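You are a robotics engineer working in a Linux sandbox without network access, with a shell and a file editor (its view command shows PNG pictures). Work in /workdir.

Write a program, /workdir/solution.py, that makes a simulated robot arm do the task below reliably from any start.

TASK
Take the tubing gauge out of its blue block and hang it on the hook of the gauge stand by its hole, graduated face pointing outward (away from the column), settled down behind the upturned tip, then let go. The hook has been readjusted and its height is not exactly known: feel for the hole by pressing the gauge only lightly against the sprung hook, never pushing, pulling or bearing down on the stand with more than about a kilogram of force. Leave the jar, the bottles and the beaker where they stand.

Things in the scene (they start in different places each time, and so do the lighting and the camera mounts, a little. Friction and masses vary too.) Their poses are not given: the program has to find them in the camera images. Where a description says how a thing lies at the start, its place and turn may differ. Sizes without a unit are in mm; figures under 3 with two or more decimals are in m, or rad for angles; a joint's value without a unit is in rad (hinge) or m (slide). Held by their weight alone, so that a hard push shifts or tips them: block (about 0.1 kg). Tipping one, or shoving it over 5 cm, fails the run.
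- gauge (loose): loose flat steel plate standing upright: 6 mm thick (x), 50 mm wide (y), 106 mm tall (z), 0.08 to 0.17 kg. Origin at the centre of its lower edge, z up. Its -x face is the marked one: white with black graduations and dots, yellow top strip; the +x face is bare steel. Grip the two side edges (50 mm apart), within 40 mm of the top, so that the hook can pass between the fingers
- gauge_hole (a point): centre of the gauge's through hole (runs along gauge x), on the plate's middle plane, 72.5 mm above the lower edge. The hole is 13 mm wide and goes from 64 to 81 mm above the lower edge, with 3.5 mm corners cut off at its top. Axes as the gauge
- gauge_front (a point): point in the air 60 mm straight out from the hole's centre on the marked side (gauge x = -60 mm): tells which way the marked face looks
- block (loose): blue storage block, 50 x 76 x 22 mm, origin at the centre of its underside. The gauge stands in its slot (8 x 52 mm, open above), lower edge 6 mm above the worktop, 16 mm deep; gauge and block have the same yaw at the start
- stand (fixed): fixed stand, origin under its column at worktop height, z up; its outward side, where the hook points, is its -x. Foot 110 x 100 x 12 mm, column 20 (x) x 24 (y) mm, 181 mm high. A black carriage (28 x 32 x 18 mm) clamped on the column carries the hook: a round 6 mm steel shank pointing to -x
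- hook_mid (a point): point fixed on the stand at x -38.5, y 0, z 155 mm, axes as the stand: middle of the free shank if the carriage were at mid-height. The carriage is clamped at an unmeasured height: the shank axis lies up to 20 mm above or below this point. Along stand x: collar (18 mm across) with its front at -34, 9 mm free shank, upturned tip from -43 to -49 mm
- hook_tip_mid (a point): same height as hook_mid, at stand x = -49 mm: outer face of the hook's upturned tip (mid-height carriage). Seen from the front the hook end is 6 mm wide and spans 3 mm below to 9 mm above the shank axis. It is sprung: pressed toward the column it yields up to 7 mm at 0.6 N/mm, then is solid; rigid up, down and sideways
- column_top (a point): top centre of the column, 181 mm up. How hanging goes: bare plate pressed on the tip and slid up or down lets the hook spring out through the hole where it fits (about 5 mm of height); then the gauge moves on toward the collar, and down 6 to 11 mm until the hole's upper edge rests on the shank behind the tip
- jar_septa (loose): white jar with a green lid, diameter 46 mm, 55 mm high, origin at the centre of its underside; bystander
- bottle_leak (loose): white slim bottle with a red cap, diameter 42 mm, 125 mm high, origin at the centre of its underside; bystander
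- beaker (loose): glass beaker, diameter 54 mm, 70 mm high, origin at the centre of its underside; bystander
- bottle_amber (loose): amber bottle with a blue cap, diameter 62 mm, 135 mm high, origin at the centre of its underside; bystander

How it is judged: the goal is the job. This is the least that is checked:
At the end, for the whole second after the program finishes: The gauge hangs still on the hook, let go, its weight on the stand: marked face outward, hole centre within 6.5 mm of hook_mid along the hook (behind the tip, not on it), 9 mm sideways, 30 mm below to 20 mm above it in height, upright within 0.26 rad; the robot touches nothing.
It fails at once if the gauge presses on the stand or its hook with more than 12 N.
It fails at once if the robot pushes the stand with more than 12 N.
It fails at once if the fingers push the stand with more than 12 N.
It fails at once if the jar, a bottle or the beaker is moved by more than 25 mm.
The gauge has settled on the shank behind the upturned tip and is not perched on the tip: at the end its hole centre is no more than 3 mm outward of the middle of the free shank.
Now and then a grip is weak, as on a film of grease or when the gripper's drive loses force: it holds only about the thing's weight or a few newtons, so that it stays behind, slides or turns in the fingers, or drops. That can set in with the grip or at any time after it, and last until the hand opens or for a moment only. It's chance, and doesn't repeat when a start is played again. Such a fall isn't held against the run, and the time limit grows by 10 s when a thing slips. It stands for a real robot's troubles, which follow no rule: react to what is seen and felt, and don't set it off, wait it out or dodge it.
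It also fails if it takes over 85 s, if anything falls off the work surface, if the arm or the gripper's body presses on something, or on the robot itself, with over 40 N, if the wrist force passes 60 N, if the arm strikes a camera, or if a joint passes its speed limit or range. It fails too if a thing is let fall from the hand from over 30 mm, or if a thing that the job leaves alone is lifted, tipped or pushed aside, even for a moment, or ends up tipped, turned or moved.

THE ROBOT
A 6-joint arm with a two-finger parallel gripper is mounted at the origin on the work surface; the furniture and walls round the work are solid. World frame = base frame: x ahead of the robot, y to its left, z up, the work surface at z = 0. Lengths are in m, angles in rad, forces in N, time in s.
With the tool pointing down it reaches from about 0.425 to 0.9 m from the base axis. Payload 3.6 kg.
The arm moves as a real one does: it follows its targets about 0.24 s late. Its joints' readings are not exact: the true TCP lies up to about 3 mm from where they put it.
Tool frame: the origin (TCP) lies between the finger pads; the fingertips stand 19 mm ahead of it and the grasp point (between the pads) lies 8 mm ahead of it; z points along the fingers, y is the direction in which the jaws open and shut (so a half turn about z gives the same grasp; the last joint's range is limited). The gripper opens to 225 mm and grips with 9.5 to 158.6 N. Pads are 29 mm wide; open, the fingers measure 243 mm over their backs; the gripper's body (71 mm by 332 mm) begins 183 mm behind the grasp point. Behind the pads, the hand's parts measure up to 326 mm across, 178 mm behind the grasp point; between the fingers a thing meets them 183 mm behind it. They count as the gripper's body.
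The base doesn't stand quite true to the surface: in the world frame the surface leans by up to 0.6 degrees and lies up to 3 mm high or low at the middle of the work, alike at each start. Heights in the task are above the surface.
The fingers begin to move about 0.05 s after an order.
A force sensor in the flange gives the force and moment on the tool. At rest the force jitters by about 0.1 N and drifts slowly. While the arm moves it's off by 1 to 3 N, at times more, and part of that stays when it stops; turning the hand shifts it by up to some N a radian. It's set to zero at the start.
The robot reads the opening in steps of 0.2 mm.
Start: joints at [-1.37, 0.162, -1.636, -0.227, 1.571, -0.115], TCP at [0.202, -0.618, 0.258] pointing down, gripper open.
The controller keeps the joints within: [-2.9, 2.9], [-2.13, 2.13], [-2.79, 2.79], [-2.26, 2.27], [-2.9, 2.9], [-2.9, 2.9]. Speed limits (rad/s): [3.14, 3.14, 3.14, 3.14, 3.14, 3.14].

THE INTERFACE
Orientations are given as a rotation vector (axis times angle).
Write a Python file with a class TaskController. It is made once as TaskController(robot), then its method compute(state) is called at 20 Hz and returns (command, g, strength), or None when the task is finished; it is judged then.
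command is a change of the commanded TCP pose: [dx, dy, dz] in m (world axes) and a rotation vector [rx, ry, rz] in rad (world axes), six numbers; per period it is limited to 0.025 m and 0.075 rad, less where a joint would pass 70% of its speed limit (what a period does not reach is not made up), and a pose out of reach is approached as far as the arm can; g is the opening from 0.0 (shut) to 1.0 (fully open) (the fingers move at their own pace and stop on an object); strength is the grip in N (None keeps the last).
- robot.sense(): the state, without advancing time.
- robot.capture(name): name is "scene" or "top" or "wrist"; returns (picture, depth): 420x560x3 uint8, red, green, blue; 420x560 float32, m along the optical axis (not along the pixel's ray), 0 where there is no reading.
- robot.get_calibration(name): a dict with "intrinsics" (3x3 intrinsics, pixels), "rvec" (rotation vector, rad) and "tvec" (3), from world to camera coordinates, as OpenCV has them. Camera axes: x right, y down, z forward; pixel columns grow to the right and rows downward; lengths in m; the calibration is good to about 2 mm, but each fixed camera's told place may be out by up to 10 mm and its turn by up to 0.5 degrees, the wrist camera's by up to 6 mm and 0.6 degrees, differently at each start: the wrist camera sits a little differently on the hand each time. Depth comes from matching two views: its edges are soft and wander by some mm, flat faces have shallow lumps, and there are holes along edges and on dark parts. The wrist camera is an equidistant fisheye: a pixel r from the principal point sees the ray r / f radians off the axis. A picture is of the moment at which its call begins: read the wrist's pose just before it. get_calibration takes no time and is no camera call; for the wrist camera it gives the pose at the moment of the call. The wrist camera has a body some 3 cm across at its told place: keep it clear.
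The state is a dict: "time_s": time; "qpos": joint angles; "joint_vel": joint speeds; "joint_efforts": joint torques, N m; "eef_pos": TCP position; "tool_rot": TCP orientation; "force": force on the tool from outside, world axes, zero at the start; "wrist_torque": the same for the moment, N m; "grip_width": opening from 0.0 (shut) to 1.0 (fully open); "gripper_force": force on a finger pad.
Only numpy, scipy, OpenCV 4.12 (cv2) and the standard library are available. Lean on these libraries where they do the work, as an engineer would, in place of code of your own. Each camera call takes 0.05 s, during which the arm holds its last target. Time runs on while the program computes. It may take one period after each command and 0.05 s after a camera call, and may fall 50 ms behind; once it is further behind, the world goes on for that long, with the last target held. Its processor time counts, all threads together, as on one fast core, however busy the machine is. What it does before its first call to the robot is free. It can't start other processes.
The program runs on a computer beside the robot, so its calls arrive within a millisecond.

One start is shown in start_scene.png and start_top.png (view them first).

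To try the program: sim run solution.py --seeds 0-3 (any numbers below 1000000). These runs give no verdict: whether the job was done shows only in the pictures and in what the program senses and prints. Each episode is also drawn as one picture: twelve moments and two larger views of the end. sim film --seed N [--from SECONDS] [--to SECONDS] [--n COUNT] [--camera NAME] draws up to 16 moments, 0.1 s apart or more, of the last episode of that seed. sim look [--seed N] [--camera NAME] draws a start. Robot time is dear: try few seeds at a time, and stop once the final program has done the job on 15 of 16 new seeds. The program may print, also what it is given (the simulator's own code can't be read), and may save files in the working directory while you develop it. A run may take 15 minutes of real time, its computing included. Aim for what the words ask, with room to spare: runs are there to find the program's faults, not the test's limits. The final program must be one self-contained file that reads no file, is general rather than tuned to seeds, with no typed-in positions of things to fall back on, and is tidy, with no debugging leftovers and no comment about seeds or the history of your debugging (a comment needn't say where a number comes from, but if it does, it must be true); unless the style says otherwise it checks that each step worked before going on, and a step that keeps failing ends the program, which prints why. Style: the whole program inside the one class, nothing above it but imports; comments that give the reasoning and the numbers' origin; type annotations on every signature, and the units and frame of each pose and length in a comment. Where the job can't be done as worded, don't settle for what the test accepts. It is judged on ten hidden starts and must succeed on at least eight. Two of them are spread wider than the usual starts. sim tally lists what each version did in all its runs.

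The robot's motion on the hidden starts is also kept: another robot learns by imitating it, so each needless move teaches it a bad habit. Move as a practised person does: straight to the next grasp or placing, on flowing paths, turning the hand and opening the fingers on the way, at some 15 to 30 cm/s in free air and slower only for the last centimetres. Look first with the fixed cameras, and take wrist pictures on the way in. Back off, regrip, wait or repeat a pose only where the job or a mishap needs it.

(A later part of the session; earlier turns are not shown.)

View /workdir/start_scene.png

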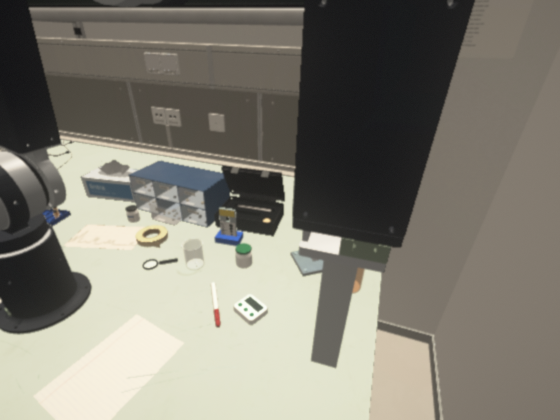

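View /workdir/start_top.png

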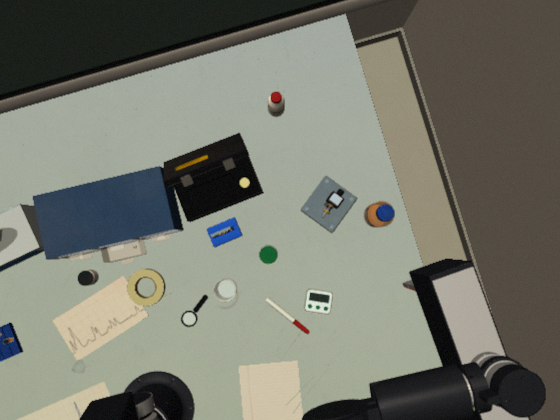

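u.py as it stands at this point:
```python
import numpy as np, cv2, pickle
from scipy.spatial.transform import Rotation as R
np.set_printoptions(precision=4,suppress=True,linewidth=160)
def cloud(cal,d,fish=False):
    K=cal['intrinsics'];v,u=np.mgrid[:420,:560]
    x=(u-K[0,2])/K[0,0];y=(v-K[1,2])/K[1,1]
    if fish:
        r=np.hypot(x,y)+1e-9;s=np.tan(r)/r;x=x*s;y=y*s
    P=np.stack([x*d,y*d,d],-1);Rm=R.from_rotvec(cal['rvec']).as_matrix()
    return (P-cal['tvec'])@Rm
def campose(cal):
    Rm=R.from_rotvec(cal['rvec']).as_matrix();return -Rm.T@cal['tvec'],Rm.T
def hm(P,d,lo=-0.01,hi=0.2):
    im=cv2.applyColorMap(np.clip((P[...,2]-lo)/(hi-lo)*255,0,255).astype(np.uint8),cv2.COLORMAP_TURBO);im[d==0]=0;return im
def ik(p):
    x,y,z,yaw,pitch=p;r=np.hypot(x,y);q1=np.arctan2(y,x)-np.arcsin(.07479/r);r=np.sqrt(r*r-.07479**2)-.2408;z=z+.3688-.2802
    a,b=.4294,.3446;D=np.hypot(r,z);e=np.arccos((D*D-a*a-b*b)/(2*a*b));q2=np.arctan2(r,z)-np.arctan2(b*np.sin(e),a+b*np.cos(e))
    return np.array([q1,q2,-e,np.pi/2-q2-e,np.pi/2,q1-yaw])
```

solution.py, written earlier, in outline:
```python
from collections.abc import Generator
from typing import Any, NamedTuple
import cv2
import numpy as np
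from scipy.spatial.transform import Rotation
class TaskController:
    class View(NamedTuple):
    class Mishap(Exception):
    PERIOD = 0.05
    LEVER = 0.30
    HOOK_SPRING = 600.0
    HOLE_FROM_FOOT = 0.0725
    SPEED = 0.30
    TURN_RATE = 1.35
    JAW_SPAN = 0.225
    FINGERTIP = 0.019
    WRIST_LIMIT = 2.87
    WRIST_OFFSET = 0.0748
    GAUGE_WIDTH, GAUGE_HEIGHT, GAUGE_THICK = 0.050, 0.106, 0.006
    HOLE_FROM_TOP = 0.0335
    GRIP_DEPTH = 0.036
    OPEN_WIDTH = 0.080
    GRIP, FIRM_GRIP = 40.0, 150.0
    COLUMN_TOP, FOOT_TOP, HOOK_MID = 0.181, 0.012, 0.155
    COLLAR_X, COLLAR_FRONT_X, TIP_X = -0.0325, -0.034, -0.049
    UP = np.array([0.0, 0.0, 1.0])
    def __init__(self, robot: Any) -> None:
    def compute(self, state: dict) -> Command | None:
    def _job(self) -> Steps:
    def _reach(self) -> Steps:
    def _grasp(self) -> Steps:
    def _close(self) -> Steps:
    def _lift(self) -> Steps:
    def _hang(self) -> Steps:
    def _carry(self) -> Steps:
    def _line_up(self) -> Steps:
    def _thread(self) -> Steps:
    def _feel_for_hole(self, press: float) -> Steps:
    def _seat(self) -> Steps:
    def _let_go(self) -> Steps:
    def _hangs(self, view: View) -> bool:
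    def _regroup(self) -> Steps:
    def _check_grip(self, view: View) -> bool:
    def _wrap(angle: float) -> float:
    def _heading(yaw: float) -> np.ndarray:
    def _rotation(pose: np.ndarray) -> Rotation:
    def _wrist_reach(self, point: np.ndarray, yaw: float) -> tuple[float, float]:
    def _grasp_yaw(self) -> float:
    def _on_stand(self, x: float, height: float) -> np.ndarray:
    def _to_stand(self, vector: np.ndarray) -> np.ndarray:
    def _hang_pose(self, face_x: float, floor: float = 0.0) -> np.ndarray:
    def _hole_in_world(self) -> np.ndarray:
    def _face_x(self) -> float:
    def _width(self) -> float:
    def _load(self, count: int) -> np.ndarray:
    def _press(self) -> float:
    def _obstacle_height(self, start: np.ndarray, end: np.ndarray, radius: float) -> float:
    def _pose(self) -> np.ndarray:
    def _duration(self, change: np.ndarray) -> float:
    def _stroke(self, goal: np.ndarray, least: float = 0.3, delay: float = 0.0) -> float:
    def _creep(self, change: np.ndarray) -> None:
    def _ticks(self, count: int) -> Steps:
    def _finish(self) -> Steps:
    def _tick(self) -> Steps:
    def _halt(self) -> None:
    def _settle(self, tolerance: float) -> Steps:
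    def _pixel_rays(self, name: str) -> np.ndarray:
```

```bash
cd /workdir; cp solution.py v1.py; cat > solution.py <<'E'
from collections.abc import Generator
from typing import Any, NamedTuple

import cv2
import numpy as np
from scipy.spatial import cKDTree
from scipy.spatial.transform import Rotation


class TaskController:
    """Takes the tubing gauge out of its block and hangs it on the stand's sprung hook.

    The fixed cameras give the rough layout. The wrist camera then measures the gauge and the hook
    on the way in; as both are in the same pictures, its mounting error and the arm's cancel.
    The hook is felt for with the moment at the flange, and the shank with the vertical force.

    Lengths are in m, angles in rad, forces in N and times in s throughout. Frames:
      world  the robot's base, z up.
      tool   origin at the TCP, z along the fingers, y along the jaws, x toward the wrist camera.
      stand  origin under the column, z up, the hook pointing to -x.
    A pose is (x, y, z, yaw, pitch, roll) of the TCP in the world frame. With pitch and roll zero
    the tool points down and its x axis heads along yaw; pitch turns it about the jaws' axis.
    """

    # What compute() hands back: pose change (world frame), opening (0 to 1), grip force.
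    Command = tuple[np.ndarray, float, float]
    # Every step of the job is a generator that yields one command a period.
    Steps = Generator[Command, None, Any]

    class Mishap(Exception):
        """A step went wrong in a way that finding and gripping the gauge anew can mend."""

    class View(NamedTuple):
        """One picture; every array but eye has one entry per pixel."""

        hsv: np.ndarray
        rgb: np.ndarray
        valid: np.ndarray  # has a depth reading
        world: np.ndarray  # point seen, m, world frame
        tool: np.ndarray  # point seen, m, tool frame
        rays: np.ndarray  # direction of sight, world frame
        eye: np.ndarray  # the camera's place, m, world frame

    class Lying(NamedTuple):
        """A fallen gauge, in the world frame."""

        centre: np.ndarray  # of its upper face, m
        up: np.ndarray  # unit vector from its lower edge to its top
        normal: np.ndarray  # unit vector out of its upper face
        marked: bool  # the upper face is the marked one
        floor: float  # height of the worktop there, m

    # The robot, from its description.
    PERIOD = 0.05  # s
    JAW_SPAN = 0.225  # m, fully open
    FINGERTIP = 0.019  # m, tool z
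    WRIST_LIMIT = 2.87  # rad, just inside the last joint's 2.9
    # Fitted to the arm's joint and pose readings: the wrist centre lies this far behind the TCP
    # (m, tool z) and this far to the side of the plane that the first joint turns (m).
    WRIST_BACK, WRIST_OFFSET = 0.369, 0.0748
    # From the force sensor to the gauge's hole (m, tool z), measured against the hook's spring.
    LEVER = 0.30

    # The gauge, from its description (m, along its own axes).
    GAUGE_THICK, GAUGE_WIDTH, GAUGE_HEIGHT = 0.006, 0.050, 0.106
    HOLE_FROM_FOOT, HOLE_FROM_TOP = 0.0725, 0.0335

    # The stand, from its description (m, stand frame).
    FOOT_TOP, HOOK_MID, COLUMN_TOP = 0.012, 0.155, 0.181
    TIP_X, COLLAR_FRONT_X = -0.049, -0.034
    COLLAR_X = -0.0325  # middle of the brass collar, which is about 3 mm thick in the pictures
    HOOK_SPRING = 600.0  # N/m
    # Height of the hole's centre over the shank's axis (m). The hook's end spans -3 to +9 mm, so
    # it passes best at +3 mm; the 17 mm hole rests on the 6 mm shank at 3 - 8.5 mm.
    PASS_HEIGHT, REST_HEIGHT = 0.003, -0.0055

    # Choices.
    SPEED, TURN_RATE = 0.30, 1.42  # peaks in free air, m/s and rad/s (1.5 rad/s is the limit)
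    GRIP_DEPTH = 0.036  # m of the gauge's top between the pads: within the 40 mm allowed
    OPEN_WIDTH, CLOSE_WIDTH = 0.080, 0.063  # m, coming in on the gauge and at its sides
    GRIP, FIRM_GRIP = 60.0, 150.0  # N, as a rule and once the gauge has slid
    LOOK_HEIGHT = 0.24  # m, world z of the TCP with the fingertips above everything on the bench
    ATTEMPTS = 5

    UP = np.array([0.0, 0.0, 1.0])

    def __init__(self, robot: Any) -> None:
        self.robot = robot
        self.rays = {name: self._pixel_rays(name) for name in ("top", "scene", "wrist")}
        self.state = robot.sense()

        # Motion: the pose last commanded, the pose once all strokes have run, and those strokes
        # as (start time, duration, pose change).
        self.command = self._pose()
        self.goal = self.command.copy()
        self.strokes: list[tuple[float, float, np.ndarray]] = []
        self.clock = 0.0
        self.opening, self.strength = self.JAW_SPAN, self.GRIP  # m, N

        # Force and moment readings (world frame), and their value when nothing is touched.
        self.wrenches: list[np.ndarray] = []
        self.zero = np.zeros(6)

        # What the cameras find. The yaws are those of the things' own x axes in the world frame.
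        self.mount = np.zeros(3)  # error of the wrist camera's told place, m, tool frame
        self.gauge_top, self.gauge_yaw = np.zeros(3), 0.0  # middle of the top edge, m, world
        self.face_known = False
        self.hook, self.stand_yaw = np.zeros(3), 0.0  # centre of the collar, m, world
        self.obstacles = np.zeros((0, 3))  # m, world x and y, height over the worktop

        # The gauge in the hand.
        self.holding = False
        self.flipped = False  # the marked face, not the bare one, is on the camera's side
        self.hole = np.zeros(3)  # the hole's centre, m, tool frame
        self.lean = 0.0  # of the plate, from tool z toward tool x

        self.steps = self._job()

    def compute(self, state: dict) -> Command | None:
        self.state = state
        self.wrenches.append(np.r_[state["force"], state["wrist_torque"]])
        try:
            return next(self.steps, None)
        except RuntimeError as reason:
            print(f"Stopped: {reason}.")
            return None

    # ------------------------------------------------------------------ the job

    def _job(self) -> Steps:
        self._survey()
        self._calibrate_wrist(self._look("wrist"))
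        for attempt in range(self.ATTEMPTS):
            try:
                if attempt == 0:
                    yield from self._take_from_block()
                elif not (yield from self._take_again()):
                    return
                cruise = yield from self._lift()
                yield from self._carry(cruise)
                yield from self._hang()
                yield from self._let_go()
                return
            except self.Mishap as mishap:
                print(f"Mishap: {mishap}.")
                self.holding = False
                self._halt()
        raise RuntimeError(f"{self.ATTEMPTS} attempts in a row went wrong")

    def _take_from_block(self) -> Steps:
        """Sweep over the standing gauge, correcting the aim from wrist pictures, and grip it."""
        self.opening = self.OPEN_WIDTH
        hover = (self.FINGERTIP + 0.020) * self.UP  # fingertips 20 mm over the gauge
        target = np.r_[self.gauge_top + hover, self._grasp_yaw(), 0.0, 0.0]
        # Sinking only late keeps the fingers above the column until they are nearly there.
        time = self._stroke(np.r_[target[:2], self.goal[2], target[3:]])
        self._stroke(target, 0.55 * time, 0.6 * time)
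        misses = 0
        while misses < 4:
            yield from self._ticks(5 if self.face_known else 3)
            # If the scene camera saw the gauge edge-on, its face is read as early as can be.
            if np.linalg.norm((self._pose() - self.goal)[:2]) > (0.13 if self.face_known else 0.25):
                continue
            view = self._look("wrist")
            seen = self._find_standing_gauge(view)
            self._read_face(view, 0.015 if seen else 0.03, 0.12)
            misses += not self.strokes
            target = np.r_[self.gauge_top + hover, self._grasp_yaw(), 0.0, 0.0]
            if np.abs(target - self.goal).max() > 1e-4:
                self._stroke(target, 0.45)
            error = self._pose() - self.goal
            if seen and np.linalg.norm(error[:2]) < 0.025 and abs(error[3]) < 0.2:
                yield from self._grip_standing()
                return
        raise self.Mishap("the wrist camera does not find the gauge in its block")

    def _grip_standing(self) -> Steps:
        tcp = self.gauge_top + (self.FINGERTIP - self.GRIP_DEPTH) * self.UP  # m, world
        self._stroke(np.r_[tcp, self._grasp_yaw(), 0.0, 0.0], 0.7)
        while self.strokes:
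            yield from self._tick()
            if self._pose()[2] < self.gauge_top[2] + self.FINGERTIP:
                self.opening = self.CLOSE_WIDTH
        yield from self._settle(0.004)
        self.flipped = bool(np.cos(self.goal[3] - self.gauge_yaw) < 0)
        self.hole = (self.FINGERTIP - self.GRIP_DEPTH + self.HOLE_FROM_TOP) * self.UP
        self.lean = 0.0
        # The joints' friction holds the arm for about 0.4 s when it reverses, so the lift is
        # ordered while the fingers close. The elbow comes free last, which would drag the block
        # some 3 mm toward the base; aiming that far outward offsets it.
        outward = np.r_[tcp[:2] / np.linalg.norm(tcp[:2]), 0.0]
        self._stroke(self._shifted(0.0035 * outward + 0.009 * self.UP), 0.55)
        yield from self._close()

    def _close(self) -> Steps:
        self.opening, self.strength = 0.0, self.GRIP
        for _ in range(20):
            yield from self._tick()
            if self._width() < self.GAUGE_WIDTH + 0.001:
                break
        if abs(self._width() - self.GAUGE_WIDTH) > 0.004:
            raise self.Mishap("the fingers did not close on the gauge's side edges")
        self.holding = True

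    def _lift(self) -> Steps:
        """Rise until the gauge is seen to come along; returns the hole's world z for the carry."""
        start, height = self._hole_in_world(), self._pose()[2]
        front = self._on_stand(self.TIP_X - 0.058, 0.0)
        # The lower edge passes 20 mm over what is in the way, and in any case 15 mm over the
        # 70 mm beaker, whose glass reads too low in the top camera's depth.
        cruise = max(self._obstacle_height(start, front) + 0.020, 0.085) + self.HOLE_FROM_FOOT
        self._stroke(np.r_[self.goal[:2], height + cruise - start[2], self.goal[3:]], 0.8, 0.15)
        for checkpoint in (0.007, 0.024):  # m risen: inside the 16 mm slot, and out of it
            for _ in range(40):
                yield from self._tick()
                if self._pose()[2] > height + checkpoint:
                    break
            # While the slot still guides the gauge, it is safe to let go and grip it afresh.
            slid = self._check_grip(self._look("wrist"))
            if slid and self._hole_in_world()[2] < start[2] + 0.014:
                raise self.Mishap("the gauge slips and stays behind")
        return cruise

    def _carry(self, cruise: float) -> Steps:
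        """Swing round to 55 mm before the hook's tip, with the hole at world z cruise."""
        front_x, floor = self.TIP_X - 0.055, cruise
        target = self._hang_pose(front_x, floor)
        change = target - self.goal
        time = max(self._duration(change), 1.0)
        # From beside the stand, making the outward part of the way first bends the path round
        # the hook.
        inward = self._heading(self.stand_yaw)
        self._stroke(self._shifted(min(change[:3] @ inward, 0.0) * inward), 0.7 * time)
        self._stroke(target, time)
        end = self.clock + time
        while self.clock < end - 0.75:
            yield from self._ticks(6)
            view = self._look("wrist")
            self._check_grip(view)
            self._find_hook(view)
            if self.clock > end - 0.8:  # sink toward the hook's height if the way is clear
                ahead = self._obstacle_height(self._hole_in_world(), target)
                floor = min(ahead + 0.030 + self.HOLE_FROM_FOOT, cruise)
            self._stroke(self._hang_pose(front_x, floor), 0.6)
        while self.clock < end - 0.45:  # the next stroke overlaps the end of this one
            yield from self._tick()

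    def _hang(self) -> Steps:
        for _ in range(3):
            yield from self._line_up()
            if (yield from self._thread()) and (yield from self._seat()):
                return
            print("The hook did not take the gauge: backing off to look again.")
            yield from self._back_off()
        raise RuntimeError("the hook does not go through the hole")

    def _line_up(self) -> Steps:
        """Bring the hole to 10 mm before the tip, measuring hook and gauge on the way."""
        stand_off = self.TIP_X - 0.010
        end = self.clock + self._stroke(self._hang_pose(stand_off), 0.8)
        while self.clock < end + 3.0:
            yield from self._ticks(4)
            view = self._look("wrist")
            slid = self._check_grip(view)
            seen = self._find_hook(view)
            self._stroke(self._hang_pose(stand_off), 0.3)
            error = self._to_stand((self._pose() - self.goal)[:3])
            if seen and not slid and self.clock > end - 0.1 and np.hypot(*error[1:]) < 0.004:
                return
        raise RuntimeError("the wrist camera does not find the hook")

    def _thread(self) -> Steps:
        """Ease the hole over the hook up to the collar, feeling for it if the plate meets the tip.

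        At 14 mm/s the arm stops about 5 mm after first touch, inside the spring's 7 mm travel.
        """
        inward = self._heading(self.stand_yaw)
        zeroed = searched = False
        for _ in range(160):
            left = (self._hang_pose(self.COLLAR_FRONT_X + 0.0003) - self.goal)[:3] @ inward
            speed = 0.014 if self._face_x() < self.TIP_X + 0.005 else 0.018  # m/s
            self.goal = self._shifted(min(left, speed * self.PERIOD) * inward)
            yield from self._tick()
            if not zeroed:  # the sensor's offset shifts with motion, so it is taken last thing
                self.zero = np.mean(self.wrenches[-4:], axis=0)
                zeroed = self._face_x() > self.TIP_X - 0.003
            elif np.abs(self._load()).max() > 4.5:  # caught on an edge of the hole
                return False
            elif self._face_x() > self.COLLAR_FRONT_X - 0.004:  # too far in to be on the tip
                if left < 1e-4:
                    return True
            elif self._press() > 0.9:
                if searched or not (yield from self._feel_for_hole()):
                    return False
                searched = True
        return False

    def _feel_for_hole(self) -> Steps:
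        """Slide up, then down, on the half compressed hook until it springs into the hole."""
        touch_x = self._face_x() - self._press() / self.HOOK_SPRING  # m, stand frame
        self._halt()
        inward = self._heading(self.stand_yaw)
        self.goal = self._shifted(((self._hang_pose(touch_x + 0.003) - self.goal)[:3] @ inward) * inward)
        yield from self._ticks(3)
        self._check_grip(self._look("wrist"))  # the likeliest cause is a gauge that has slid down
        # The pictures give the height to a millimetre or two; 8 mm either way is ample.
        for way in (1.0, -1.0):
            end = self.hook[2] + self.PASS_HEIGHT + way * 0.008
            for _ in range(150):
                if (end - self._hole_in_world()[2]) * way < 0:
                    break
                self.goal = self._shifted(way * 0.006 * self.PERIOD * self.UP)
                yield from self._tick()
                if np.abs(self._load()).max() > 6.0:
                    return False
                expected = self.HOOK_SPRING * (self._face_x() - touch_x)
                if expected > 0.8 and self._press() < 0.3 * expected:
                    # The hook springs out at the near end of the 5 mm in which it fits.
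                    self.hook[2] = self._hole_in_world()[2] + way * 0.002 - self.PASS_HEIGHT
                    self.goal[2] = self._hang_pose(touch_x)[2]
                    return True
        return False

    def _seat(self) -> Steps:
        """Lower the gauge until the shank takes its weight; True if that is behind the tip."""
        rest = self.hook[2] + self.REST_HEIGHT  # m, world z of the hole
        self.zero[2] = np.mean(self.wrenches[-6:], axis=0)[2]
        for _ in range(100):
            above = self._hole_in_world()[2] - rest
            if above < -0.004:
                break
            # Hook and arm are both stiff downward, so the last millimetres are the slowest.
            self.goal = self._shifted(-(0.008 if above > 0.004 else 0.004) * self.PERIOD * self.UP)
            yield from self._tick()
            load = self._load()
            if load[2] > 2.0 or np.abs(load[:2]).max() > 6.0:
                self.goal = self._shifted(0.001 * self.UP)  # the target is this far ahead of the arm
                # Perched on the tip, the gauge would have stopped 6 mm higher.
                if load[2] > 2.0 and abs(above) < 0.003:
                    return True
                yield from self._tick()
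                break
        # In a weak grip the gauge may have slid onto the shank without a force to feel.
        slid = self._check_grip(self._look("wrist"))
        return slid and abs(self._hole_in_world()[2] - rest) < 0.002

    def _back_off(self) -> Steps:
        """Withdraw the gauge to 25 mm before the tip, at the height at which the tip passes."""
        self._halt()
        if self._face_x() > self.TIP_X + 0.007:  # beyond the spring's travel: the hook is through
            yield from self._tick()
            self._check_grip(self._look("wrist"))
            self._stroke(np.r_[self.goal[:2], self._hang_pose(self.TIP_X)[2], self.goal[3:]], 1.0)
            yield from self._finish()
        way = self.TIP_X - 0.025 - self._face_x()
        self._stroke(self._shifted(way * self._heading(self.stand_yaw)), 1.5)
        while self.strokes:
            yield from self._tick()
            if self._press() < -3.0:  # pulling on the tip: it hangs, and is best left so
                self._halt()
                self.goal[:3] = self._pose()[:3]
                yield from self._let_go()
                raise RuntimeError("the gauge was caught on the hook, and was left hanging there")

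    def _let_go(self) -> Steps:
        self.holding = False
        self.opening = self.OPEN_WIDTH
        yield from self._ticks(2)
        self._stroke(self._shifted(0.065 * self.UP), 0.7)  # the fingertips end well above the gauge
        yield from self._finish()
        yield from self._settle(0.008)
        if not self._hangs(self._look("wrist")):
            raise self.Mishap("the gauge is not seen hanging behind the tip")

    # ------------------------------------------------------------------ after a mishap

    def _take_again(self) -> Steps:
        """Find the gauge wherever it is now and grip it; False if it hangs as it should."""
        self.opening = self.OPEN_WIDTH
        if np.linalg.norm((self._pose()[:3] - self.gauge_top)[:2]) < 0.012:  # still over the block
            self.goal[2] = min(self.goal[2], self._pose()[2] + 0.015)
            yield from self._ticks(7)
            if self._find_standing_gauge(self._look("wrist")):
                yield from self._grip_standing()
                return True
        # It is most likely under the hand; failing that, it is by the stand or by the block.
        front = self._on_stand(self.TIP_X - 0.02, 0.0)
        for spot, yaw in ((self.goal[:3].copy(), self.goal[3]), (front, self.stand_yaw),
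                          (self.gauge_top, self.gauge_yaw)):
            view = yield from self._look_from_above(spot, yaw)
            if self._hangs(view):
                return False
            if self._find_standing_gauge(view):
                yield from self._take_from_block()
                return True
            lying = self._find_lying_gauge(view)
            if lying is not None:
                yield from self._take_from_worktop(lying)
                return True
        raise RuntimeError("the gauge is nowhere to be seen")

    def _look_from_above(self, spot: np.ndarray, yaw: float) -> Steps:
        """Returns a wrist picture from over spot (m, world), with the fingers spread out of it."""
        rise = self.LOOK_HEIGHT - self.goal[2]
        time = self._stroke(self._shifted(rise * self.UP))
        pose = self._within_wrist(np.r_[spot[:2], self.LOOK_HEIGHT, yaw, 0.0, 0.0])[0]
        self._stroke(pose, 0.3, 0.8 * time if rise > 0.02 else 0.0)
        while self.strokes:
            yield from self._tick()
            if self._pose()[2] > self.LOOK_HEIGHT - 0.06:
                self.opening = 0.15
        for _ in range(15):
            yield from self._tick()
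            if self._width() > 0.14 and np.linalg.norm((self._pose() - self.goal)[:3]) < 0.005:
                break
        return self._look("wrist")

    def _take_from_worktop(self, lying: Lying) -> Steps:
        """Grip a fallen gauge near its top and stand it up in the fingers."""
        # A second picture, from straight above, shows what is round it.
        view = yield from self._look_from_above(lying.centre, self._lying_grasp(lying, 0.0)[3])
        lying = self._find_lying_gauge(view) or lying
        points = view.world[view.valid & ~self._hand_mask(view)][::2]
        # Distances of the pads' middle from the gauge's top (m), the most useful first.
        for from_top in (0.016, 0.024, 0.053, 0.070, 0.090):
            grasp = self._lying_grasp(lying, from_top)
            if self._hand_fits(grasp, points):
                break
        else:
            raise RuntimeError("there is no room for the fingers beside the fallen gauge")
        self.opening = self.CLOSE_WIDTH
        yield from self._set_down(grasp)
        yield from self._close()
        if from_top > 0.03:
            yield from self._move_to_clear_spot(lying, points)
            raise self.Mishap("the gauge's top was hemmed in, so it was laid down in the open")
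        side = np.sign(-lying.up @ self._heading(self.goal[3]))  # tool x toward the lower edge
        self.flipped = (side > 0) == lying.marked
        self.lean = side * np.pi / 2
        self.hole = np.array([side * (self.HOLE_FROM_TOP - from_top), 0.0, self.FINGERTIP - 0.003])
        yield from self._stand_up(lying.floor)

    def _set_down(self, pose: np.ndarray) -> Steps:
        """Come down along the fingers to pose, and on by up to 3 mm until they touch."""
        ahead = self._rotation(pose).apply(self.UP)
        near = np.r_[pose[:3] - 0.006 * ahead, pose[3:]]
        time = self._stroke(np.r_[near[:3] - 0.09 * ahead, near[3:]], 0.6)
        self._stroke(near, 1.0, 0.8 * time)
        yield from self._finish()
        yield from self._settle(0.003)
        self.zero = np.mean(self.wrenches[-4:], axis=0)
        for _ in range(50):
            self.goal = self._shifted(0.006 * self.PERIOD * ahead)
            yield from self._tick()
            if self._load()[2] > 2.5 or (self._pose() - pose)[:3] @ ahead > 0.003:
                break
        self.goal = self._shifted(-0.002 * ahead)  # the target is this far ahead of the arm

    def _move_to_clear_spot(self, lying: Lying, points: np.ndarray) -> Steps:
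        """Lay the gauge on the nearest bare worktop among points (m, world frame)."""
        height = points[:, 2] - lying.floor
        itself = (np.abs((points - lying.centre) @ lying.up) < 0.057) & (
            np.abs((points - lying.centre) @ np.cross(lying.normal, lying.up)) < 0.029)
        spots = points[np.abs(height) < 0.003][::20]
        room = cKDTree(points[(np.abs(height) > 0.009) & ~itself][::4, :2]).query(spots[:, :2])[0]
        # The gauge reaches 59 mm from its centre, and the fingers stand beside it.
        spots = spots[(room > 0.070) & (np.abs(np.hypot(*spots[:, :2].T) - 0.58) < 0.13)]
        if not len(spots):
            raise RuntimeError("there is no clear spot to lay the fallen gauge on")
        spot = spots[np.argmin(np.linalg.norm(spots - lying.centre, axis=1))]
        start = self.goal.copy()
        end = np.r_[start[:2] + (spot - lying.centre)[:2], spot[2] + self.FINGERTIP, start[3], 0.0, 0.0]
        top = max(self._obstacle_height(start, end), 0.07) + 0.02 + self.FINGERTIP
        time = self._stroke(np.r_[start[:2], top, start[3:]], 0.8)
        self._stroke(np.r_[end[:2], top, end[3:]], 0.6, 0.8 * time)
        yield from self._finish()
        yield from self._set_down(end)
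        self.holding = False
        self.opening = self.CLOSE_WIDTH
        yield from self._ticks(4)

    def _stand_up(self, floor: float) -> Steps:
        """Let a gauge held across the fingertips swing down, by easing the pinch on it.

        The hand rises just enough to keep the lower edge off the worktop (world z floor), which
        catches the swing. The fingers' force falls by about 2.7 N for each 0.1 mm they open.
        """
        self._stroke(np.r_[self.goal[:3] + 0.022 * self.UP, self.goal[3], 0.0, 0.0], 0.8)
        yield from self._finish()
        self.opening = self.GAUGE_WIDTH - 0.0002
        for _ in range(100):
            before = self.lean
            if not self._measure_grip(self._look("wrist")):
                break
            if abs(self.lean) < 0.42:  # the wrist can make up that much at the hook
                break
            down = np.array([np.sin(self.lean), 0.0, np.cos(self.lean)])
            foot = self.goal[2] - (self.hole + self.HOLE_FROM_FOOT * down)[2] - floor
            if foot < 0.016:
                self._stroke(self._shifted(min(0.016 - foot, 0.006) * self.UP), 0.2)
            hangs_free = foot + self._pose()[2] - self.goal[2] > 0.008
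            if hangs_free and abs(self.lean - before) < 0.02 and self.state["gripper_force"] > 0.8:
                self.opening += 0.000004 * max(self.state["gripper_force"], 2.0)
            yield from self._ticks(2)
        self.opening, self.strength = 0.0, self.FIRM_GRIP
        yield from self._ticks(4)
        self._measure_grip(self._look("wrist"))
        if abs(self.lean) > 0.6:
            raise RuntimeError("the fallen gauge does not swing upright in the fingers")

    # ------------------------------------------------------------------ geometry

    @staticmethod
    def _wrap(angle: float) -> float:
        return (angle + np.pi) % (2 * np.pi) - np.pi

    @staticmethod
    def _heading(yaw: float) -> np.ndarray:
        return np.array([np.cos(yaw), np.sin(yaw), 0.0])

    @staticmethod
    def _rotation(pose: np.ndarray) -> Rotation:
        """From the tool frame to the world frame."""
        return Rotation.from_euler("ZXY", [pose[3], np.pi + pose[5], pose[4]])

    def _within_wrist(self, pose: np.ndarray) -> tuple[np.ndarray, float]:
        """The pose with the nearest yaw that the last joint reaches, and the yaw given up."""
        pose, shortfall = pose.copy(), 0.0
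        for _ in range(3):  # with the tool tilted, the yaw and the first joint affect each other
            axes = self._rotation(pose).as_matrix()
            wrist = pose[:3] - self.WRIST_BACK * axes[:, 2]
            base = np.arctan2(wrist[1], wrist[0]) - np.arcsin(self.WRIST_OFFSET / np.hypot(*wrist[:2]))
            side = self._heading(base + np.pi / 2) @ axes
            turn = np.arctan2(side[0], -side[1])
            excess = turn - np.clip(turn, -self.WRIST_LIMIT, self.WRIST_LIMIT)
            pose[3] = base + turn + self._wrap(pose[3] - base - turn) - excess
            shortfall += abs(excess)
        return pose, shortfall

    def _grasp_yaw(self) -> float:
        """Camera on the bare side, where it will see the hook, unless the last joint forbids."""
        plain, shortfall = self._within_wrist(np.r_[self.gauge_top, self.gauge_yaw, 0.0, 0.0])
        flipped = self._within_wrist(np.r_[self.gauge_top, self.gauge_yaw + np.pi, 0.0, 0.0])[0]
        return (plain if shortfall < 0.02 else flipped)[3]

    def _lying_grasp(self, lying: Lying, from_top: float) -> np.ndarray:
        """Pose with the fingertips level with a fallen gauge's underside, from_top (m) along it."""
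        tips = lying.centre + (self.GAUGE_HEIGHT / 2 - from_top) * lying.up - self.GAUGE_THICK * lying.normal
        # The camera sees the gauge swing best from over its lower edge.
        for side in (1.0, -1.0):
            jaws = side * np.cross(lying.normal, lying.up)
            pose = np.r_[tips, np.arctan2(jaws[0], -jaws[1]),
                         np.clip(-side * np.arcsin(lying.up[2]), -0.25, 0.25), -np.arcsin(jaws[2])]
            pose[:3] -= self._rotation(pose).apply(self.FINGERTIP * self.UP)
            pose, shortfall = self._within_wrist(pose)
            if shortfall < 0.1:
                break
        return pose

    def _hand_fits(self, pose: np.ndarray, points: np.ndarray) -> bool:
        """Whether the hand at pose is clear of points (m, world frame).

        The boxes (m, tool frame) enclose the fingers at CLOSE_WIDTH, their carriers and the body,
        as the cameras see them, with some 3 mm to spare.
        """
        x, y, z = self._rotation(pose).inv().apply(points - pose[:3]).T
        x, y = np.abs(x), np.abs(y)
        fingers = (x < 0.018) & (y < 0.046) & (z < np.where(y > 0.030, 0.012, -0.010))
        carriers = (x < 0.034) & (y < 0.085) & (z < -0.160)
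        body = (x < 0.040) & (y < 0.170) & (z < -0.182)
        return np.count_nonzero(fingers | carriers | body) < 6

    def _on_stand(self, x: float, height: float) -> np.ndarray:
        """World point over the hook's line at stand x and world z height (m)."""
        return np.r_[(self.hook + (x - self.COLLAR_X) * self._heading(self.stand_yaw))[:2], height]

    def _to_stand(self, vectors: np.ndarray) -> np.ndarray:
        """From world axes to the stand's."""
        return Rotation.from_euler("z", -self.stand_yaw).apply(vectors)

    def _hang_pose(self, face_x: float, floor: float = 0.0) -> np.ndarray:
        """Pose with the gauge upright and its hole in line with the hook.

        The bare face is at stand x face_x, and the hole no lower than world z floor (m).
        """
        # The loaded arm comes to rest about 0.5 mm above its target.
        height = max(self.hook[2] + self.PASS_HEIGHT - 0.0005, floor)
        hole = self._on_stand(face_x - self.GAUGE_THICK / 2, height)
        pitch = -self.lean if abs(self.lean) > 0.05 else 0.0
        pose = self._within_wrist(np.r_[hole, self.stand_yaw + np.pi * self.flipped, pitch, 0.0])[0]
        pose[:3] -= self._rotation(pose).apply(self.hole)
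        return pose

    def _obstacle_height(self, start: np.ndarray, end: np.ndarray) -> float:
        """Height over the worktop (m) of what stands within 50 mm of a line (m, world frame)."""
        offsets, line = self.obstacles[:, :2] - start[:2], end[:2] - start[:2]
        along = np.clip(offsets @ line / max(line @ line, 1e-9), 0.0, 1.0)
        heights = self.obstacles[np.linalg.norm(offsets - along[:, None] * line, axis=1) < 0.05, 2]
        return float(np.sort(heights)[-5]) if len(heights) >= 5 else 0.0  # strays are left out

    # ------------------------------------------------------------------ sensing

    def _pose(self) -> np.ndarray:
        """The measured pose, its yaw unwound as the joints are."""
        axes = Rotation.from_rotvec(self.state["tool_rot"]).as_matrix()
        wound = self.state["qpos"][0] - self.state["qpos"][5]
        yaw = wound + self._wrap(np.arctan2(axes[0, 1], -axes[1, 1]) - wound)
        return np.r_[self.state["eef_pos"], yaw, np.arctan2(axes[2, 0], -axes[2, 2]), -np.arcsin(axes[2, 1])]

    def _width(self) -> float:
        """The jaws' opening, m."""
        return self.state["grip_width"] * self.JAW_SPAN

    def _hole_in_world(self) -> np.ndarray:
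        return self.state["eef_pos"] + Rotation.from_rotvec(self.state["tool_rot"]).apply(self.hole)

    def _face_x(self) -> float:
        """Stand x (m) of the held gauge's bare face."""
        return self._to_stand(self._hole_in_world() - self.hook)[0] + self.COLLAR_X + self.GAUGE_THICK / 2

    def _load(self) -> np.ndarray:
        """Force on the tool since zeroing, N, stand axes."""
        return self._to_stand((np.mean(self.wrenches[-2:], axis=0) - self.zero)[:3])

    def _press(self) -> float:
        """Force (N) of the gauge toward the column, from the moment, which is much less noisy."""
        moment = self._to_stand((np.mean(self.wrenches[-2:], axis=0) - self.zero)[3:])
        return moment[1] / (self.LEVER * np.cos(self.goal[4]))

    def _check_grip(self, view: View) -> bool:
        """Measure the gauge in the hand anew, and squeeze harder if it has moved (True)."""
        hole, lean = self.hole, self.lean
        self._measure_grip(view)
        slid = bool(np.linalg.norm(self.hole - hole) > 0.003 or abs(self.lean - lean) > 0.07)
        if slid:
            self.strength = self.FIRM_GRIP
        return slid

    # ------------------------------------------------------------------ motion

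    def _shifted(self, offset: np.ndarray) -> np.ndarray:
        """The goal pose moved by offset (m, world frame)."""
        return self.goal + np.r_[offset, 0.0, 0.0, 0.0]

    def _duration(self, change: np.ndarray) -> float:
        """Of a stroke, whose peak speed is 1.5 times its mean."""
        return 1.5 * max(np.linalg.norm(change[:3]) / self.SPEED, np.linalg.norm(change[3:]) / self.TURN_RATE)

    def _stroke(self, goal: np.ndarray, least: float = 0.3, delay: float = 0.0) -> float:
        """Add a smooth move on to the pose goal, of least s or more; returns its duration.

        Strokes that overlap in time add up, which rounds corners and blends in corrections.
        """
        change = goal - self.goal
        time = max(least, self._duration(change))
        self.strokes.append((self.clock + delay, time, change))
        self.goal = goal.copy()
        return time

    def _halt(self) -> None:
        self.strokes = []
        self.goal = self.command.copy()

    def _tick(self) -> Steps:
        """Command one period of the running strokes."""
        self.clock += self.PERIOD
        self.strokes = [stroke for stroke in self.strokes if stroke[0] + stroke[1] > self.clock + 1e-6]
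        target = self.goal.copy()
        for start, time, change in self.strokes:
            phase = max((self.clock - start) / time, 0.0)
            target -= change * (1.0 - phase * phase * (3.0 - 2.0 * phase))
        # The controller drops whatever exceeds 25 mm or 0.075 rad, so stay just inside that.
        step = target - self.command
        step /= max(1.0, np.linalg.norm(step[:3]) / 0.024, np.linalg.norm(step[3:]) / 0.074)
        turn = self._rotation(self.command + step) * self._rotation(self.command).inv()
        self.command = self.command + step
        yield np.r_[step[:3], turn.as_rotvec()], self.opening / self.JAW_SPAN, self.strength
        if self.holding and self._width() < self.GAUGE_WIDTH - 0.006:
            raise self.Mishap("the gauge has left the fingers")

    def _ticks(self, count: int) -> Steps:
        for _ in range(count):
            yield from self._tick()

    def _finish(self) -> Steps:
        while self.strokes:
            yield from self._tick()

    def _settle(self, tolerance: float) -> Steps:
        """Give the lagging arm up to 0.5 s to come within tolerance (m) of the goal."""
        for _ in range(10):
            if np.linalg.norm(self.state["eef_pos"] - self.goal[:3]) < tolerance:
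                return
            yield from self._tick()

    # ------------------------------------------------------------------ pictures

    def _pixel_rays(self, name: str) -> np.ndarray:
        """Each pixel's ray in the camera's frame, scaled to a depth of 1."""
        matrix = self.robot.get_calibration(name)["intrinsics"]
        rows, columns = np.mgrid[:420, :560]
        x, y = (columns - matrix[0, 2]) / matrix[0, 0], (rows - matrix[1, 2]) / matrix[1, 1]
        if name == "wrist":  # equidistant fisheye
            angle = np.maximum(np.hypot(x, y), 1e-9)
            x, y = x * np.tan(angle) / angle, y * np.tan(angle) / angle
        return np.dstack([x, y, np.ones_like(x)]).astype(np.float32)

    def _look(self, name: str) -> View:
        state = self.robot.sense()
        calibration = self.robot.get_calibration(name)
        rgb, depth = self.robot.capture(name)
        axes = Rotation.from_rotvec(state["tool_rot"]).as_matrix()
        to_world = Rotation.from_rotvec(calibration["rvec"]).as_matrix().T
        eye = -to_world @ calibration["tvec"]
        if name == "wrist":
            eye -= axes @ self.mount
        points = self.rays[name] * depth[..., None]
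        return self.View(hsv=cv2.cvtColor(rgb, cv2.COLOR_RGB2HSV), rgb=rgb, valid=depth > 0,
                         world=cv2.transform(points, np.c_[to_world, eye]),
                         tool=cv2.transform(points, axes.T @ np.c_[to_world, eye - state["eef_pos"]]),
                         rays=cv2.transform(self.rays[name], to_world), eye=eye)

    @staticmethod
    def _on_level(view: View, mask: np.ndarray, height: float) -> np.ndarray:
        """World x and y (m) where the masked pixels' rays reach world z height.

        Colour edges are sharper than depth edges, so outlines of known height are taken so.
        """
        rays = view.rays[mask]
        return (view.eye + rays * (height - view.eye[2]) / rays[:, 2:])[:, :2].astype(np.float32)

    @staticmethod
    def _colour(view: View, hue: tuple[int, int], saturation: int) -> np.ndarray:
        """Pixels in a range of hue (0 to 180) of at least this saturation, and not black."""
        return cv2.inRange(view.hsv, (hue[0], saturation, 35), (hue[1], 255, 255)) > 0

    @staticmethod
    def _blobs(mask: np.ndarray, least: int, most: int) -> list[np.ndarray]:
        """The connected parts of a mask that have least to most pixels."""
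        count, labels, stats, _ = cv2.connectedComponentsWithStats(mask.astype(np.uint8))
        return [labels == i for i in range(1, count) if least <= stats[i, cv2.CC_STAT_AREA] <= most]

    @staticmethod
    def _morph(mask: np.ndarray, operation: int, size: int) -> np.ndarray:
        return cv2.morphologyEx(mask.astype(np.uint8), operation, np.ones((size, size), np.uint8)) > 0

    @staticmethod
    def _worktop(view: View) -> np.ndarray:
        """World z (m) of the worktop's plane under each pixel's point, as this camera sees it."""
        points = view.world[::6, ::6][view.valid[::6, ::6]]
        points = points[np.abs(points[:, 2]) < 0.035]
        basis = np.c_[points[:, :2], np.ones(len(points))]
        plane = np.array([0.0, 0.0, np.median(points[:, 2])])
        for band in (0.012, 0.006, 0.003):
            inside = np.abs(basis @ plane - points[:, 2]) < band
            plane = np.linalg.lstsq(basis[inside], points[inside, 2], rcond=None)[0]
        plane = plane.astype(np.float32)
        return view.world[..., 0] * plane[0] + view.world[..., 1] * plane[1] + plane[2]

    def _hand_mask(self, view: View) -> np.ndarray:
        """Pixels of the fingers and the gripper's body, with their blurred depth edges."""
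        x, y, z = np.abs(view.tool[..., 0]), np.abs(view.tool[..., 1]), view.tool[..., 2]
        fingers = (x < 0.025) & (np.abs(y - self._width() / 2 - 0.008) < 0.012) & (z < 0.022)
        body = (x < 0.05) & (z < -0.08)
        return self._morph(view.valid & (fingers | body), cv2.MORPH_DILATE, 7)

    # ------------------------------------------------------------------ the fixed cameras

    def _survey(self) -> None:
        """The layout to within about 20 mm, which is as good as these cameras' told poses are."""
        view = self._look("top")
        floor = self._worktop(view)
        height = np.where(view.valid, view.world[..., 2] - floor, -1.0)
        self._find_block(view, height, floor)
        self._find_stand(view, height, floor)
        standing = (height > 0.03) & (height < 0.23)  # the arm is higher than that
        points = np.c_[view.world[standing][:, :2], height[standing]]
        apart = np.linalg.norm(points[:, :2] - self.gauge_top[:2], axis=1) > 0.04
        apart &= np.linalg.norm(points[:, :2] - self._on_stand(-0.012, 0.0)[:2], axis=1) > 0.05
        self.obstacles = points[apart]
        # Until a face is seen, the better guess is the one that needs no long turn to undo.
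        if np.cos(self.gauge_yaw - self.stand_yaw) < 0:
            self.gauge_yaw += np.pi
        self._read_face(self._look("scene"), 0.03, 0.18)

    def _find_block(self, view: View, height: np.ndarray, floor: np.ndarray) -> None:
        """Of the blue things, the block is the one that measures 50 x 76 x 22 mm."""
        blue = self._colour(view, (98, 125), 130)
        best = tolerance = 0.025  # m, summed over the three sizes
        for blob in self._blobs(self._morph(blue, cv2.MORPH_CLOSE, 5), 150, 1500):
            centre, sides, angle = cv2.minAreaRect(self._on_level(view, blob, np.median(floor[blob]) + 0.022))
            misfit = (abs(min(sides) - 0.050) + abs(max(sides) - 0.076)
                      + abs(np.median(height[blob & blue]) - 0.022))
            if misfit < best:
                best = misfit
                self.gauge_top = np.r_[centre, 0.006 + self.GAUGE_HEIGHT]  # the slot's floor is 6 mm up
                self.gauge_yaw = np.radians(angle) + (np.pi / 2 if sides[0] > sides[1] else 0.0)
        if best == tolerance:
            raise RuntimeError("the top camera does not find the blue block")

    def _find_stand(self, view: View, height: np.ndarray, floor: np.ndarray) -> None:
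        """The stand is a small thing of the column's height, with brass on it and its foot round it."""
        brass = self._colour(view, (10, 30), 80)
        best, found = 0.025, None  # m, summed misfit
        for blob in self._blobs((height > 0.11) & (height < 0.21), 60, 700):
            top = np.percentile(height[blob], 85)
            centre = view.world[blob & (height > top - 0.008)].mean(axis=0)
            radius = np.hypot(view.world[..., 0] - centre[0], view.world[..., 1] - centre[1])
            ring = view.valid & (radius > 0.030) & (radius < 0.047)  # lies on the foot at any yaw
            collar = brass & self._morph(blob, cv2.MORPH_DILATE, 11) & (radius < 0.06)
            if ring.any() and collar.any():
                off_foot = height[ring] - self.FOOT_TOP
                misfit = (abs(top - self.COLUMN_TOP) + abs(np.median(off_foot))
                          + 0.02 * np.mean(np.abs(off_foot) > 0.01))
                if misfit < best:
                    best, found = misfit, (radius, ring, collar)
        if found is None:
            raise RuntimeError("the top camera does not find the stand")
        # The foot's outline, told from the worktop by colour, gives the yaw to a quarter turn,
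        # and the brass collar tells which side is the front.
        radius, ring, collar = found
        low, rgb = view.valid & (height < 0.03), view.rgb.astype(np.float32)
        colour = np.median(rgb[low & ring], axis=0)
        contrast = np.linalg.norm(colour - np.median(rgb[low & (radius > 0.08) & (radius < 0.10)], axis=0))
        foot = low & (radius < 0.08)
        foot[foot] = np.linalg.norm(rgb[foot] - colour, axis=1) < 0.5 * contrast
        foot = max(self._blobs(self._morph(foot, cv2.MORPH_OPEN, 3), 1, foot.size), key=np.count_nonzero)
        level = np.median(floor[foot])
        centre, _, angle = cv2.minAreaRect(self._on_level(view, foot, level + self.FOOT_TOP))
        inward = centre - np.median(self._on_level(view, collar, level + self.HOOK_MID), axis=0)
        rough = np.arctan2(inward[1], inward[0])
        self.stand_yaw = rough + self._wrap(4 * (np.radians(angle) - rough)) / 4
        self.hook = np.r_[centre, self.HOOK_MID] + self.COLLAR_X * self._heading(self.stand_yaw)

    def _read_face(self, view: View, margin: float, least_sine: float) -> None:
        """Turn gauge_yaw round if the yellow strip says so, unless the gauge is seen edge-on.

        The strip is looked for within margin (m) of where it should be.
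        """
        sight = view.eye - self.gauge_top
        facing = self._heading(self.gauge_yaw) @ sight / np.linalg.norm(sight)  # > 0: the bare side
        offset = view.world - (self.gauge_top - 0.010 * self.UP).astype(np.float32)
        near = view.valid & (np.abs(offset[..., 2]) < margin)
        near &= np.hypot(offset[..., 0], offset[..., 1]) < self.GAUGE_WIDTH / 2 + margin
        if abs(facing) < least_sine or np.count_nonzero(near) < 20:
            return
        marked = np.count_nonzero(near & self._colour(view, (17, 33), 110)) > 0.05 * np.count_nonzero(near)
        if marked == (facing > 0):
            self.gauge_yaw += np.pi
        self.face_known = True

    # ------------------------------------------------------------------ the wrist camera

    def _calibrate_wrist(self, view: View) -> None:
        """The red pads lie symmetrically about the TCP; where they seem to is the camera's error."""
        red = self._colour(view, (0, 8), 140) | self._colour(view, (173, 180), 140)
        points = view.tool[red & view.valid]
        points = points[(np.abs(points[:, 0]) < 0.03) & (np.abs(points[:, 2] + 0.025) < 0.03)]
        pads = [points[points[:, 1] * side > 0] for side in (-1, 1)]
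        if min(len(pad) for pad in pads) < 50:
            raise RuntimeError("the wrist camera does not see both pads")
        self.mount = np.mean([[np.percentile(pad[:, 0], [5, 95]).mean(), np.median(pad[:, 1]), 0.0]
                              for pad in pads], axis=0)

    def _find_standing_gauge(self, view: View) -> bool:
        """Refine gauge_top from the whole top edge, if that is seen near where it is thought."""
        offset = view.world - self.gauge_top.astype(np.float32)
        near = view.valid & (np.hypot(offset[..., 0], offset[..., 1]) < 0.055) & (np.abs(offset[..., 2]) < 0.015)
        blobs = self._blobs(near & ~self._hand_mask(view), 80, 5000)
        if not blobs:
            return False
        points = view.world[max(blobs, key=np.count_nonzero)]
        level = np.percentile(points[:, 2], 80)
        edge = points[points[:, 2] > level - 0.003]
        # The block's outline gave the yaw more finely than this edge does, unless it was turned.
        dx, dy = cv2.fitLine(np.ascontiguousarray(edge[:, :2]), cv2.DIST_L2, 0, 1e-4, 1e-4).ravel()[:2]
        turn = self._wrap(2 * (np.arctan2(-dx, dy) - self.gauge_yaw)) / 2
        yaw = self.gauge_yaw + (turn if abs(turn) > 0.08 else 0.0)
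        normal, along = self._heading(yaw), self._heading(yaw + np.pi / 2)
        ends = np.percentile(points[points[:, 2] > level - 0.008] @ along, [2, 98])
        if abs(ends[1] - ends[0] - 0.94 * self.GAUGE_WIDTH) > 0.004:  # partly hidden by a finger
            return False
        self.gauge_top = along * ends.mean() + normal * np.median(edge @ normal) + self.UP * np.median(edge[:, 2])
        self.gauge_yaw = yaw
        return True

    def _measure_grip(self, view: View) -> bool:
        """Find the held gauge's hole and lean from its face and its top edge.

        The pads centre it and square it, so it can only move in the tool's x-z plane. Two strips
        of it are used, outside the hole and the collar and inside the pads.
        """
        x, y, z = (view.tool[..., axis] for axis in range(3))
        strips = view.valid & (np.abs(np.abs(y) - 0.0145) < 0.004) & (np.hypot(x, z - 0.01) < 0.055)
        points = view.tool[strips][:, ::2].astype(np.float64)  # m, tool x and z
        gripped = points[(np.abs(points[:, 0]) < 0.016) & (points[:, 1] < self.FINGERTIP + 0.005)]
        if len(gripped) < 30:
            return False
        # Try every lean for the line through the gripped part that most points lie on. The face
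        # in view changes where the plate points at the camera, at a lean of about -0.3.
        leans = np.arange(-1.65, 1.65, 0.03)
        sides = np.where(leans > -0.3, 1.0, -1.0)
        normals = np.c_[np.cos(leans), -np.sin(leans)] * sides[:, None]
        levels = np.percentile(gripped @ normals.T, 65, axis=0)
        best = np.argmax(np.count_nonzero(np.abs(points @ normals.T - levels) < 0.0015, axis=0))
        normal, level = normals[best], levels[best]
        down = np.array([np.sin(leans[best]), np.cos(leans[best])])
        for _ in range(2):
            top = np.percentile(points[np.abs(points @ normal - level + 0.003) < 0.005] @ down, 1)
            face = points[(np.abs(points @ normal - level) < 0.002) & (points @ down > top + 0.006)]
            if len(face) < 30:
                return False
            line = cv2.fitLine(face, cv2.DIST_L2, 0, 1e-4, 1e-4).ravel()
            down = line[:2] * np.sign(line[:2] @ down)
            normal = np.array([down[1], -down[0]]) * sides[best]
            level = normal @ line[2:]
        rim = points[(np.abs(points @ normal - level + 0.003) < 0.0015) & (points @ down < top + 0.005)]
        if len(rim) > 15:  # the top edge's own face is in view, which is the more exact
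            top = np.median(rim @ down)
        hole = normal * (level - self.GAUGE_THICK / 2) + down * (top + self.HOLE_FROM_TOP)
        self.hole = np.array([hole[0], 0.0, hole[1]])
        self.lean = float(np.arctan2(down[0], down[1]))
        return True

    def _find_hook(self, view: View) -> bool:
        """Refine the hook's place from its brass collar, and its height from the shank's depth."""
        axes = Rotation.from_euler("z", self.stand_yaw).as_matrix()
        local = cv2.transform(view.world, axes.T @ np.c_[np.eye(3), -np.r_[self.hook[:2], 0.0]])
        x, y, z = (local[..., axis] for axis in range(3))  # m, stand axes, from under the collar
        off_plate = ((view.tool[..., 0] - self.hole[0]) * np.cos(self.lean)
                     - (view.tool[..., 2] - self.hole[2]) * np.sin(self.lean))
        held = (np.abs(view.tool[..., 1]) < 0.04) & (np.abs(off_plate) < 0.008)
        near = view.valid & ~held & (np.hypot(x, y) < 0.04) & (np.abs(z - self.HOOK_MID) < 0.036)
        brass = self._colour(view, (12, 28), 100) & self._morph(near, cv2.MORPH_DILATE, 7)
        for blob in self._blobs(brass, 30, 400):
            if np.count_nonzero(blob & near) < 10:
                continue
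            level = np.percentile(z[blob & near], 70) - 0.005
            outline = (self._on_level(view, blob, level) - self.hook[:2]) @ axes[:2, :2]
            # The collar is 18 mm across; the brass bush at the carriage is only about 11.
            if not 0.015 < np.ptp(outline[:, 1]) < 0.022 or np.ptp(outline[:, 0]) > 0.014:
                continue
            centre = outline.mean(axis=0)
            shank = near & (np.abs(y - centre[1]) < 0.0018) & (np.abs(x - centre[0] + 0.0065) < 0.0025)
            if np.count_nonzero(shank) < 8:
                continue
            level = float(np.median(z[shank])) - 0.0025  # this strip's mean height over the axis
            if abs(level - self.hook[2]) < 0.002:  # agrees with the last picture: average them
                level = (level + self.hook[2]) / 2
            self.hook = np.r_[self._on_level(view, blob, level + 0.002).mean(axis=0), level]
            return True
        return False

    def _hangs(self, view: View) -> bool:
        """Whether the gauge's top edge shows on both sides of the hook, where it rests."""
        x, y, z = self._to_stand(view.world[view.valid & ~self._hand_mask(view)] - self.hook).T
        x = x + self.COLLAR_X  # m, stand frame; z is over the shank's axis
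        beside = (np.abs(np.abs(y) - 0.016) < 0.005) & (np.abs(x + 0.04) < 0.018) & (z > 0.0) & (z < 0.04)
        if min(np.count_nonzero(beside & (y > 0)), np.count_nonzero(beside & (y < 0))) < 15:
            return False
        top = np.percentile(z[beside], 90)
        middle = np.median(x[beside & (z > top - 0.003)])
        # Perched on the tip it would be 6 mm higher, and outward of the free shank.
        return bool(middle > -0.042 and abs(top - self.REST_HEIGHT - self.HOLE_FROM_TOP) < 0.004)

    def _find_lying_gauge(self, view: View) -> Lying | None:
        """Grow flat faces from whatever is raised off the worktop, for one of the gauge's size."""
        floor = self._worktop(view)
        height = view.world[..., 2] - floor
        raised = view.valid & (height > 0.003) & (height < 0.09) & ~self._hand_mask(view)
        raised &= (view.hsv[..., 2] > 45) & ~self._colour(view, (98, 125), 110)  # not black or blue
        untried = self._morph(self._morph(raised, cv2.MORPH_CLOSE, 5), cv2.MORPH_ERODE, 13) & raised
        for row, column in np.argwhere(untried[::8, ::8]) * 8:
            if not untried[row, column]:
                continue
            window = np.s_[max(row - 120, 0):row + 120, max(column - 120, 0):column + 120]
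            points, seed = view.world[window], view.world[row, column]
            distance = np.linalg.norm(points - seed, axis=2)
            face = raised[window] & (distance < 0.008)
            for reach in (0.02, 0.05, 0.12, 0.12):  # m from the seed
                if np.count_nonzero(face) < 30:
                    break
                mean, axes = cv2.PCACompute(points[face], None)
                depth = (points - mean) @ axes[2]
                flat = raised[window] & (np.abs(depth) < 0.0018) & (distance < reach)
                flat = self._morph(self._morph(flat, cv2.MORPH_CLOSE, 3), cv2.MORPH_OPEN, 5)
                labels = cv2.connectedComponents(flat.astype(np.uint8))[1]
                face = flat & raised[window] & (labels == labels[min(row, 120), min(column, 120)])
            untried[window] &= ~face
            if np.count_nonzero(face) < 1000 or abs(axes[2, 2]) < 0.6:
                continue
            centre, sides, angle = cv2.minAreaRect((points[face] - mean) @ axes[:2].T)
            if abs(min(sides) - self.GAUGE_WIDTH) > 0.008 or abs(max(sides) - self.GAUGE_HEIGHT) > 0.008:
                continue
            centre = mean[0] + centre @ axes[:2]
            up = self._heading(np.radians(angle) + (np.pi / 2 if sides[1] > sides[0] else 0.0))[:2] @ axes[:2]
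            normal = axes[2] * np.sign(axes[2, 2])
            # The hole lies toward the top: fewer of the face's points are found there.
            to_hole = (self.HOLE_FROM_FOOT - self.GAUGE_HEIGHT / 2) * up
            solid = [np.count_nonzero(np.linalg.norm(points[face] - centre - way * to_hole, axis=1) < 0.007)
                     for way in (1, -1)]
            yellow = np.count_nonzero(face & self._colour(view, (17, 33), 110)[window])
            return self.Lying(centre, up if solid[0] < solid[1] else -up, normal,
                              bool(yellow > 0.04 * np.count_nonzero(face)), float(np.median(floor[window][face])))
        return None
E
cat > off.py <<'E'
from u import *
import glob,time,sys
from solution import TaskController as TC
class Rob:
    def __init__(s,pics): s.pics=pics;s.cur=pics[0]
    def sense(s): return s.cur[1]
    def get_calibration(s,n): return s.cur[2] if s.cur[0]==n else [p for p in s.pics if p[0]==n][0][2]
    def capture(s,n): p=s.cur if s.cur[0]==n else [p for p in s.pics if p[0]==n][0];return p[3],p[4].astype(np.float32)
def load(f):
    L,pics,T,yaw=pickle.load(open(f,'rb'));r=Rob(pics);c=TC(r);c._survey();W=[p for p in pics if p[0]=='wrist'];r.cur=W[0];c._calibrate_wrist(c._look('wrist'))
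    def view(p): r.cur=p;c.state=p[1];return c._look('wrist')
    return c,W,view
if __name__=='__main__':
  for f in sorted(glob.glob('drops/r*.pkl')):
    c,W,view=load(f);v=view(W[-1]);t=time.process_time();l=c._find_lying_gauge(v);print(f,time.process_time()-t,l)
    if l:
        pts=v.world[v.valid&~c._hand_mask(v)][::2]
        for d in (.016,.024,.053,.07,.09): g=c._lying_grasp(l,d);print(g,c._hand_fits(g,pts),c._rotation(g).as_matrix()[:,0]@l.up,c._rotation(g).as_matrix()[:,2]@l.normal)
E
python3 off.py
```

```text
drops/r380442.pkl 0.015554626999999988 Lying(centre=array([ 0.4382, -0.4434,  0.0078]), up=array([ 0.8053, -0.5928, -0.0043]), normal=array([0.0167, 0.0154, 0.9997], dtype=float32), marked=False, floor=-0.004285175818949938)
[ 0.4682 -0.4651  0.0207 -3.7529  0.0043  0.0223] False -0.9997315136779426 -0.9999998727007149
[ 0.4618 -0.4604  0.0207 -3.7559  0.0043  0.0223] False -0.9997972065397309 -0.9999999066253391
[ 0.4384 -0.4432  0.0208 -3.7676  0.0043  0.0223] False -0.9999638662166122 -0.9999999927853116
[ 0.4247 -0.4331  0.0209 -3.7749  0.0043  0.0223] False -0.9999992466843423 -1.0000000111932255
[ 0.4086 -0.4212  0.021  -3.7761  0.0043  0.0223] False -0.9999999115490338 -1.0000000115635288
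drops/r411431.pkl 0.09832821800000002 Lying(centre=array([ 0.3383, -0.3555,  0.0062]), up=array([-0.8578,  0.5139, -0.0046]), normal=array([0.0022, 0.0125, 0.9999], dtype=float32), marked=False, floor=0.0003611781867220998)
[ 0.3066 -0.3363  0.019  -0.5398  0.0046 -0.0119] False -1.0000001381691945 -1.000000120246992
[ 0.3134 -0.3404  0.019  -0.5398  0.0046 -0.0119] False -1.0000001381691945 -1.0000001202469921
[ 0.3383 -0.3554  0.0192 -0.5398  0.0046 -0.0119] False -1.0000001381691943 -1.000000120246992
[ 0.3529 -0.3641  0.0192 -0.5398  0.0046 -0.0119] True -1.0000001381691943 -1.000000120246992
[ 0.37   -0.3744  0.0193 -0.5398  0.0046 -0.0119] True -1.0000001381691943 -1.000000120246992
drops/r423355.pkl 0.03977665599999991 Lying(centre=array([ 0.5783, -0.3267,  0.01  ]), up=array([-0.9996,  0.0248,  0.0096]), normal=array([0.01  , 0.0121, 0.9999], dtype=float32), marked=False, floor=-0.0023383700754493475)
[ 0.5415 -0.3256  0.0233 -0.0247 -0.0096 -0.0124] False -1.0000001209664289 -1.0000001699884256
[ 0.5495 -0.3258  0.0232 -0.0247 -0.0096 -0.0124] False -1.0000001209664289 -1.0000001699884256
[ 0.5785 -0.3265  0.023  -0.0247 -0.0096 -0.0124] False -1.0000001209664289 -1.0000001699884256
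[ 0.5955 -0.3269  0.0228 -0.0247 -0.0096 -0.0124] False -1.0000001209664289 -1.0000001699884256
[ 0.6155 -0.3274  0.0226 -0.0247 -0.0096 -0.0124] False -1.0000001209664289 -1.0000001699884256
```

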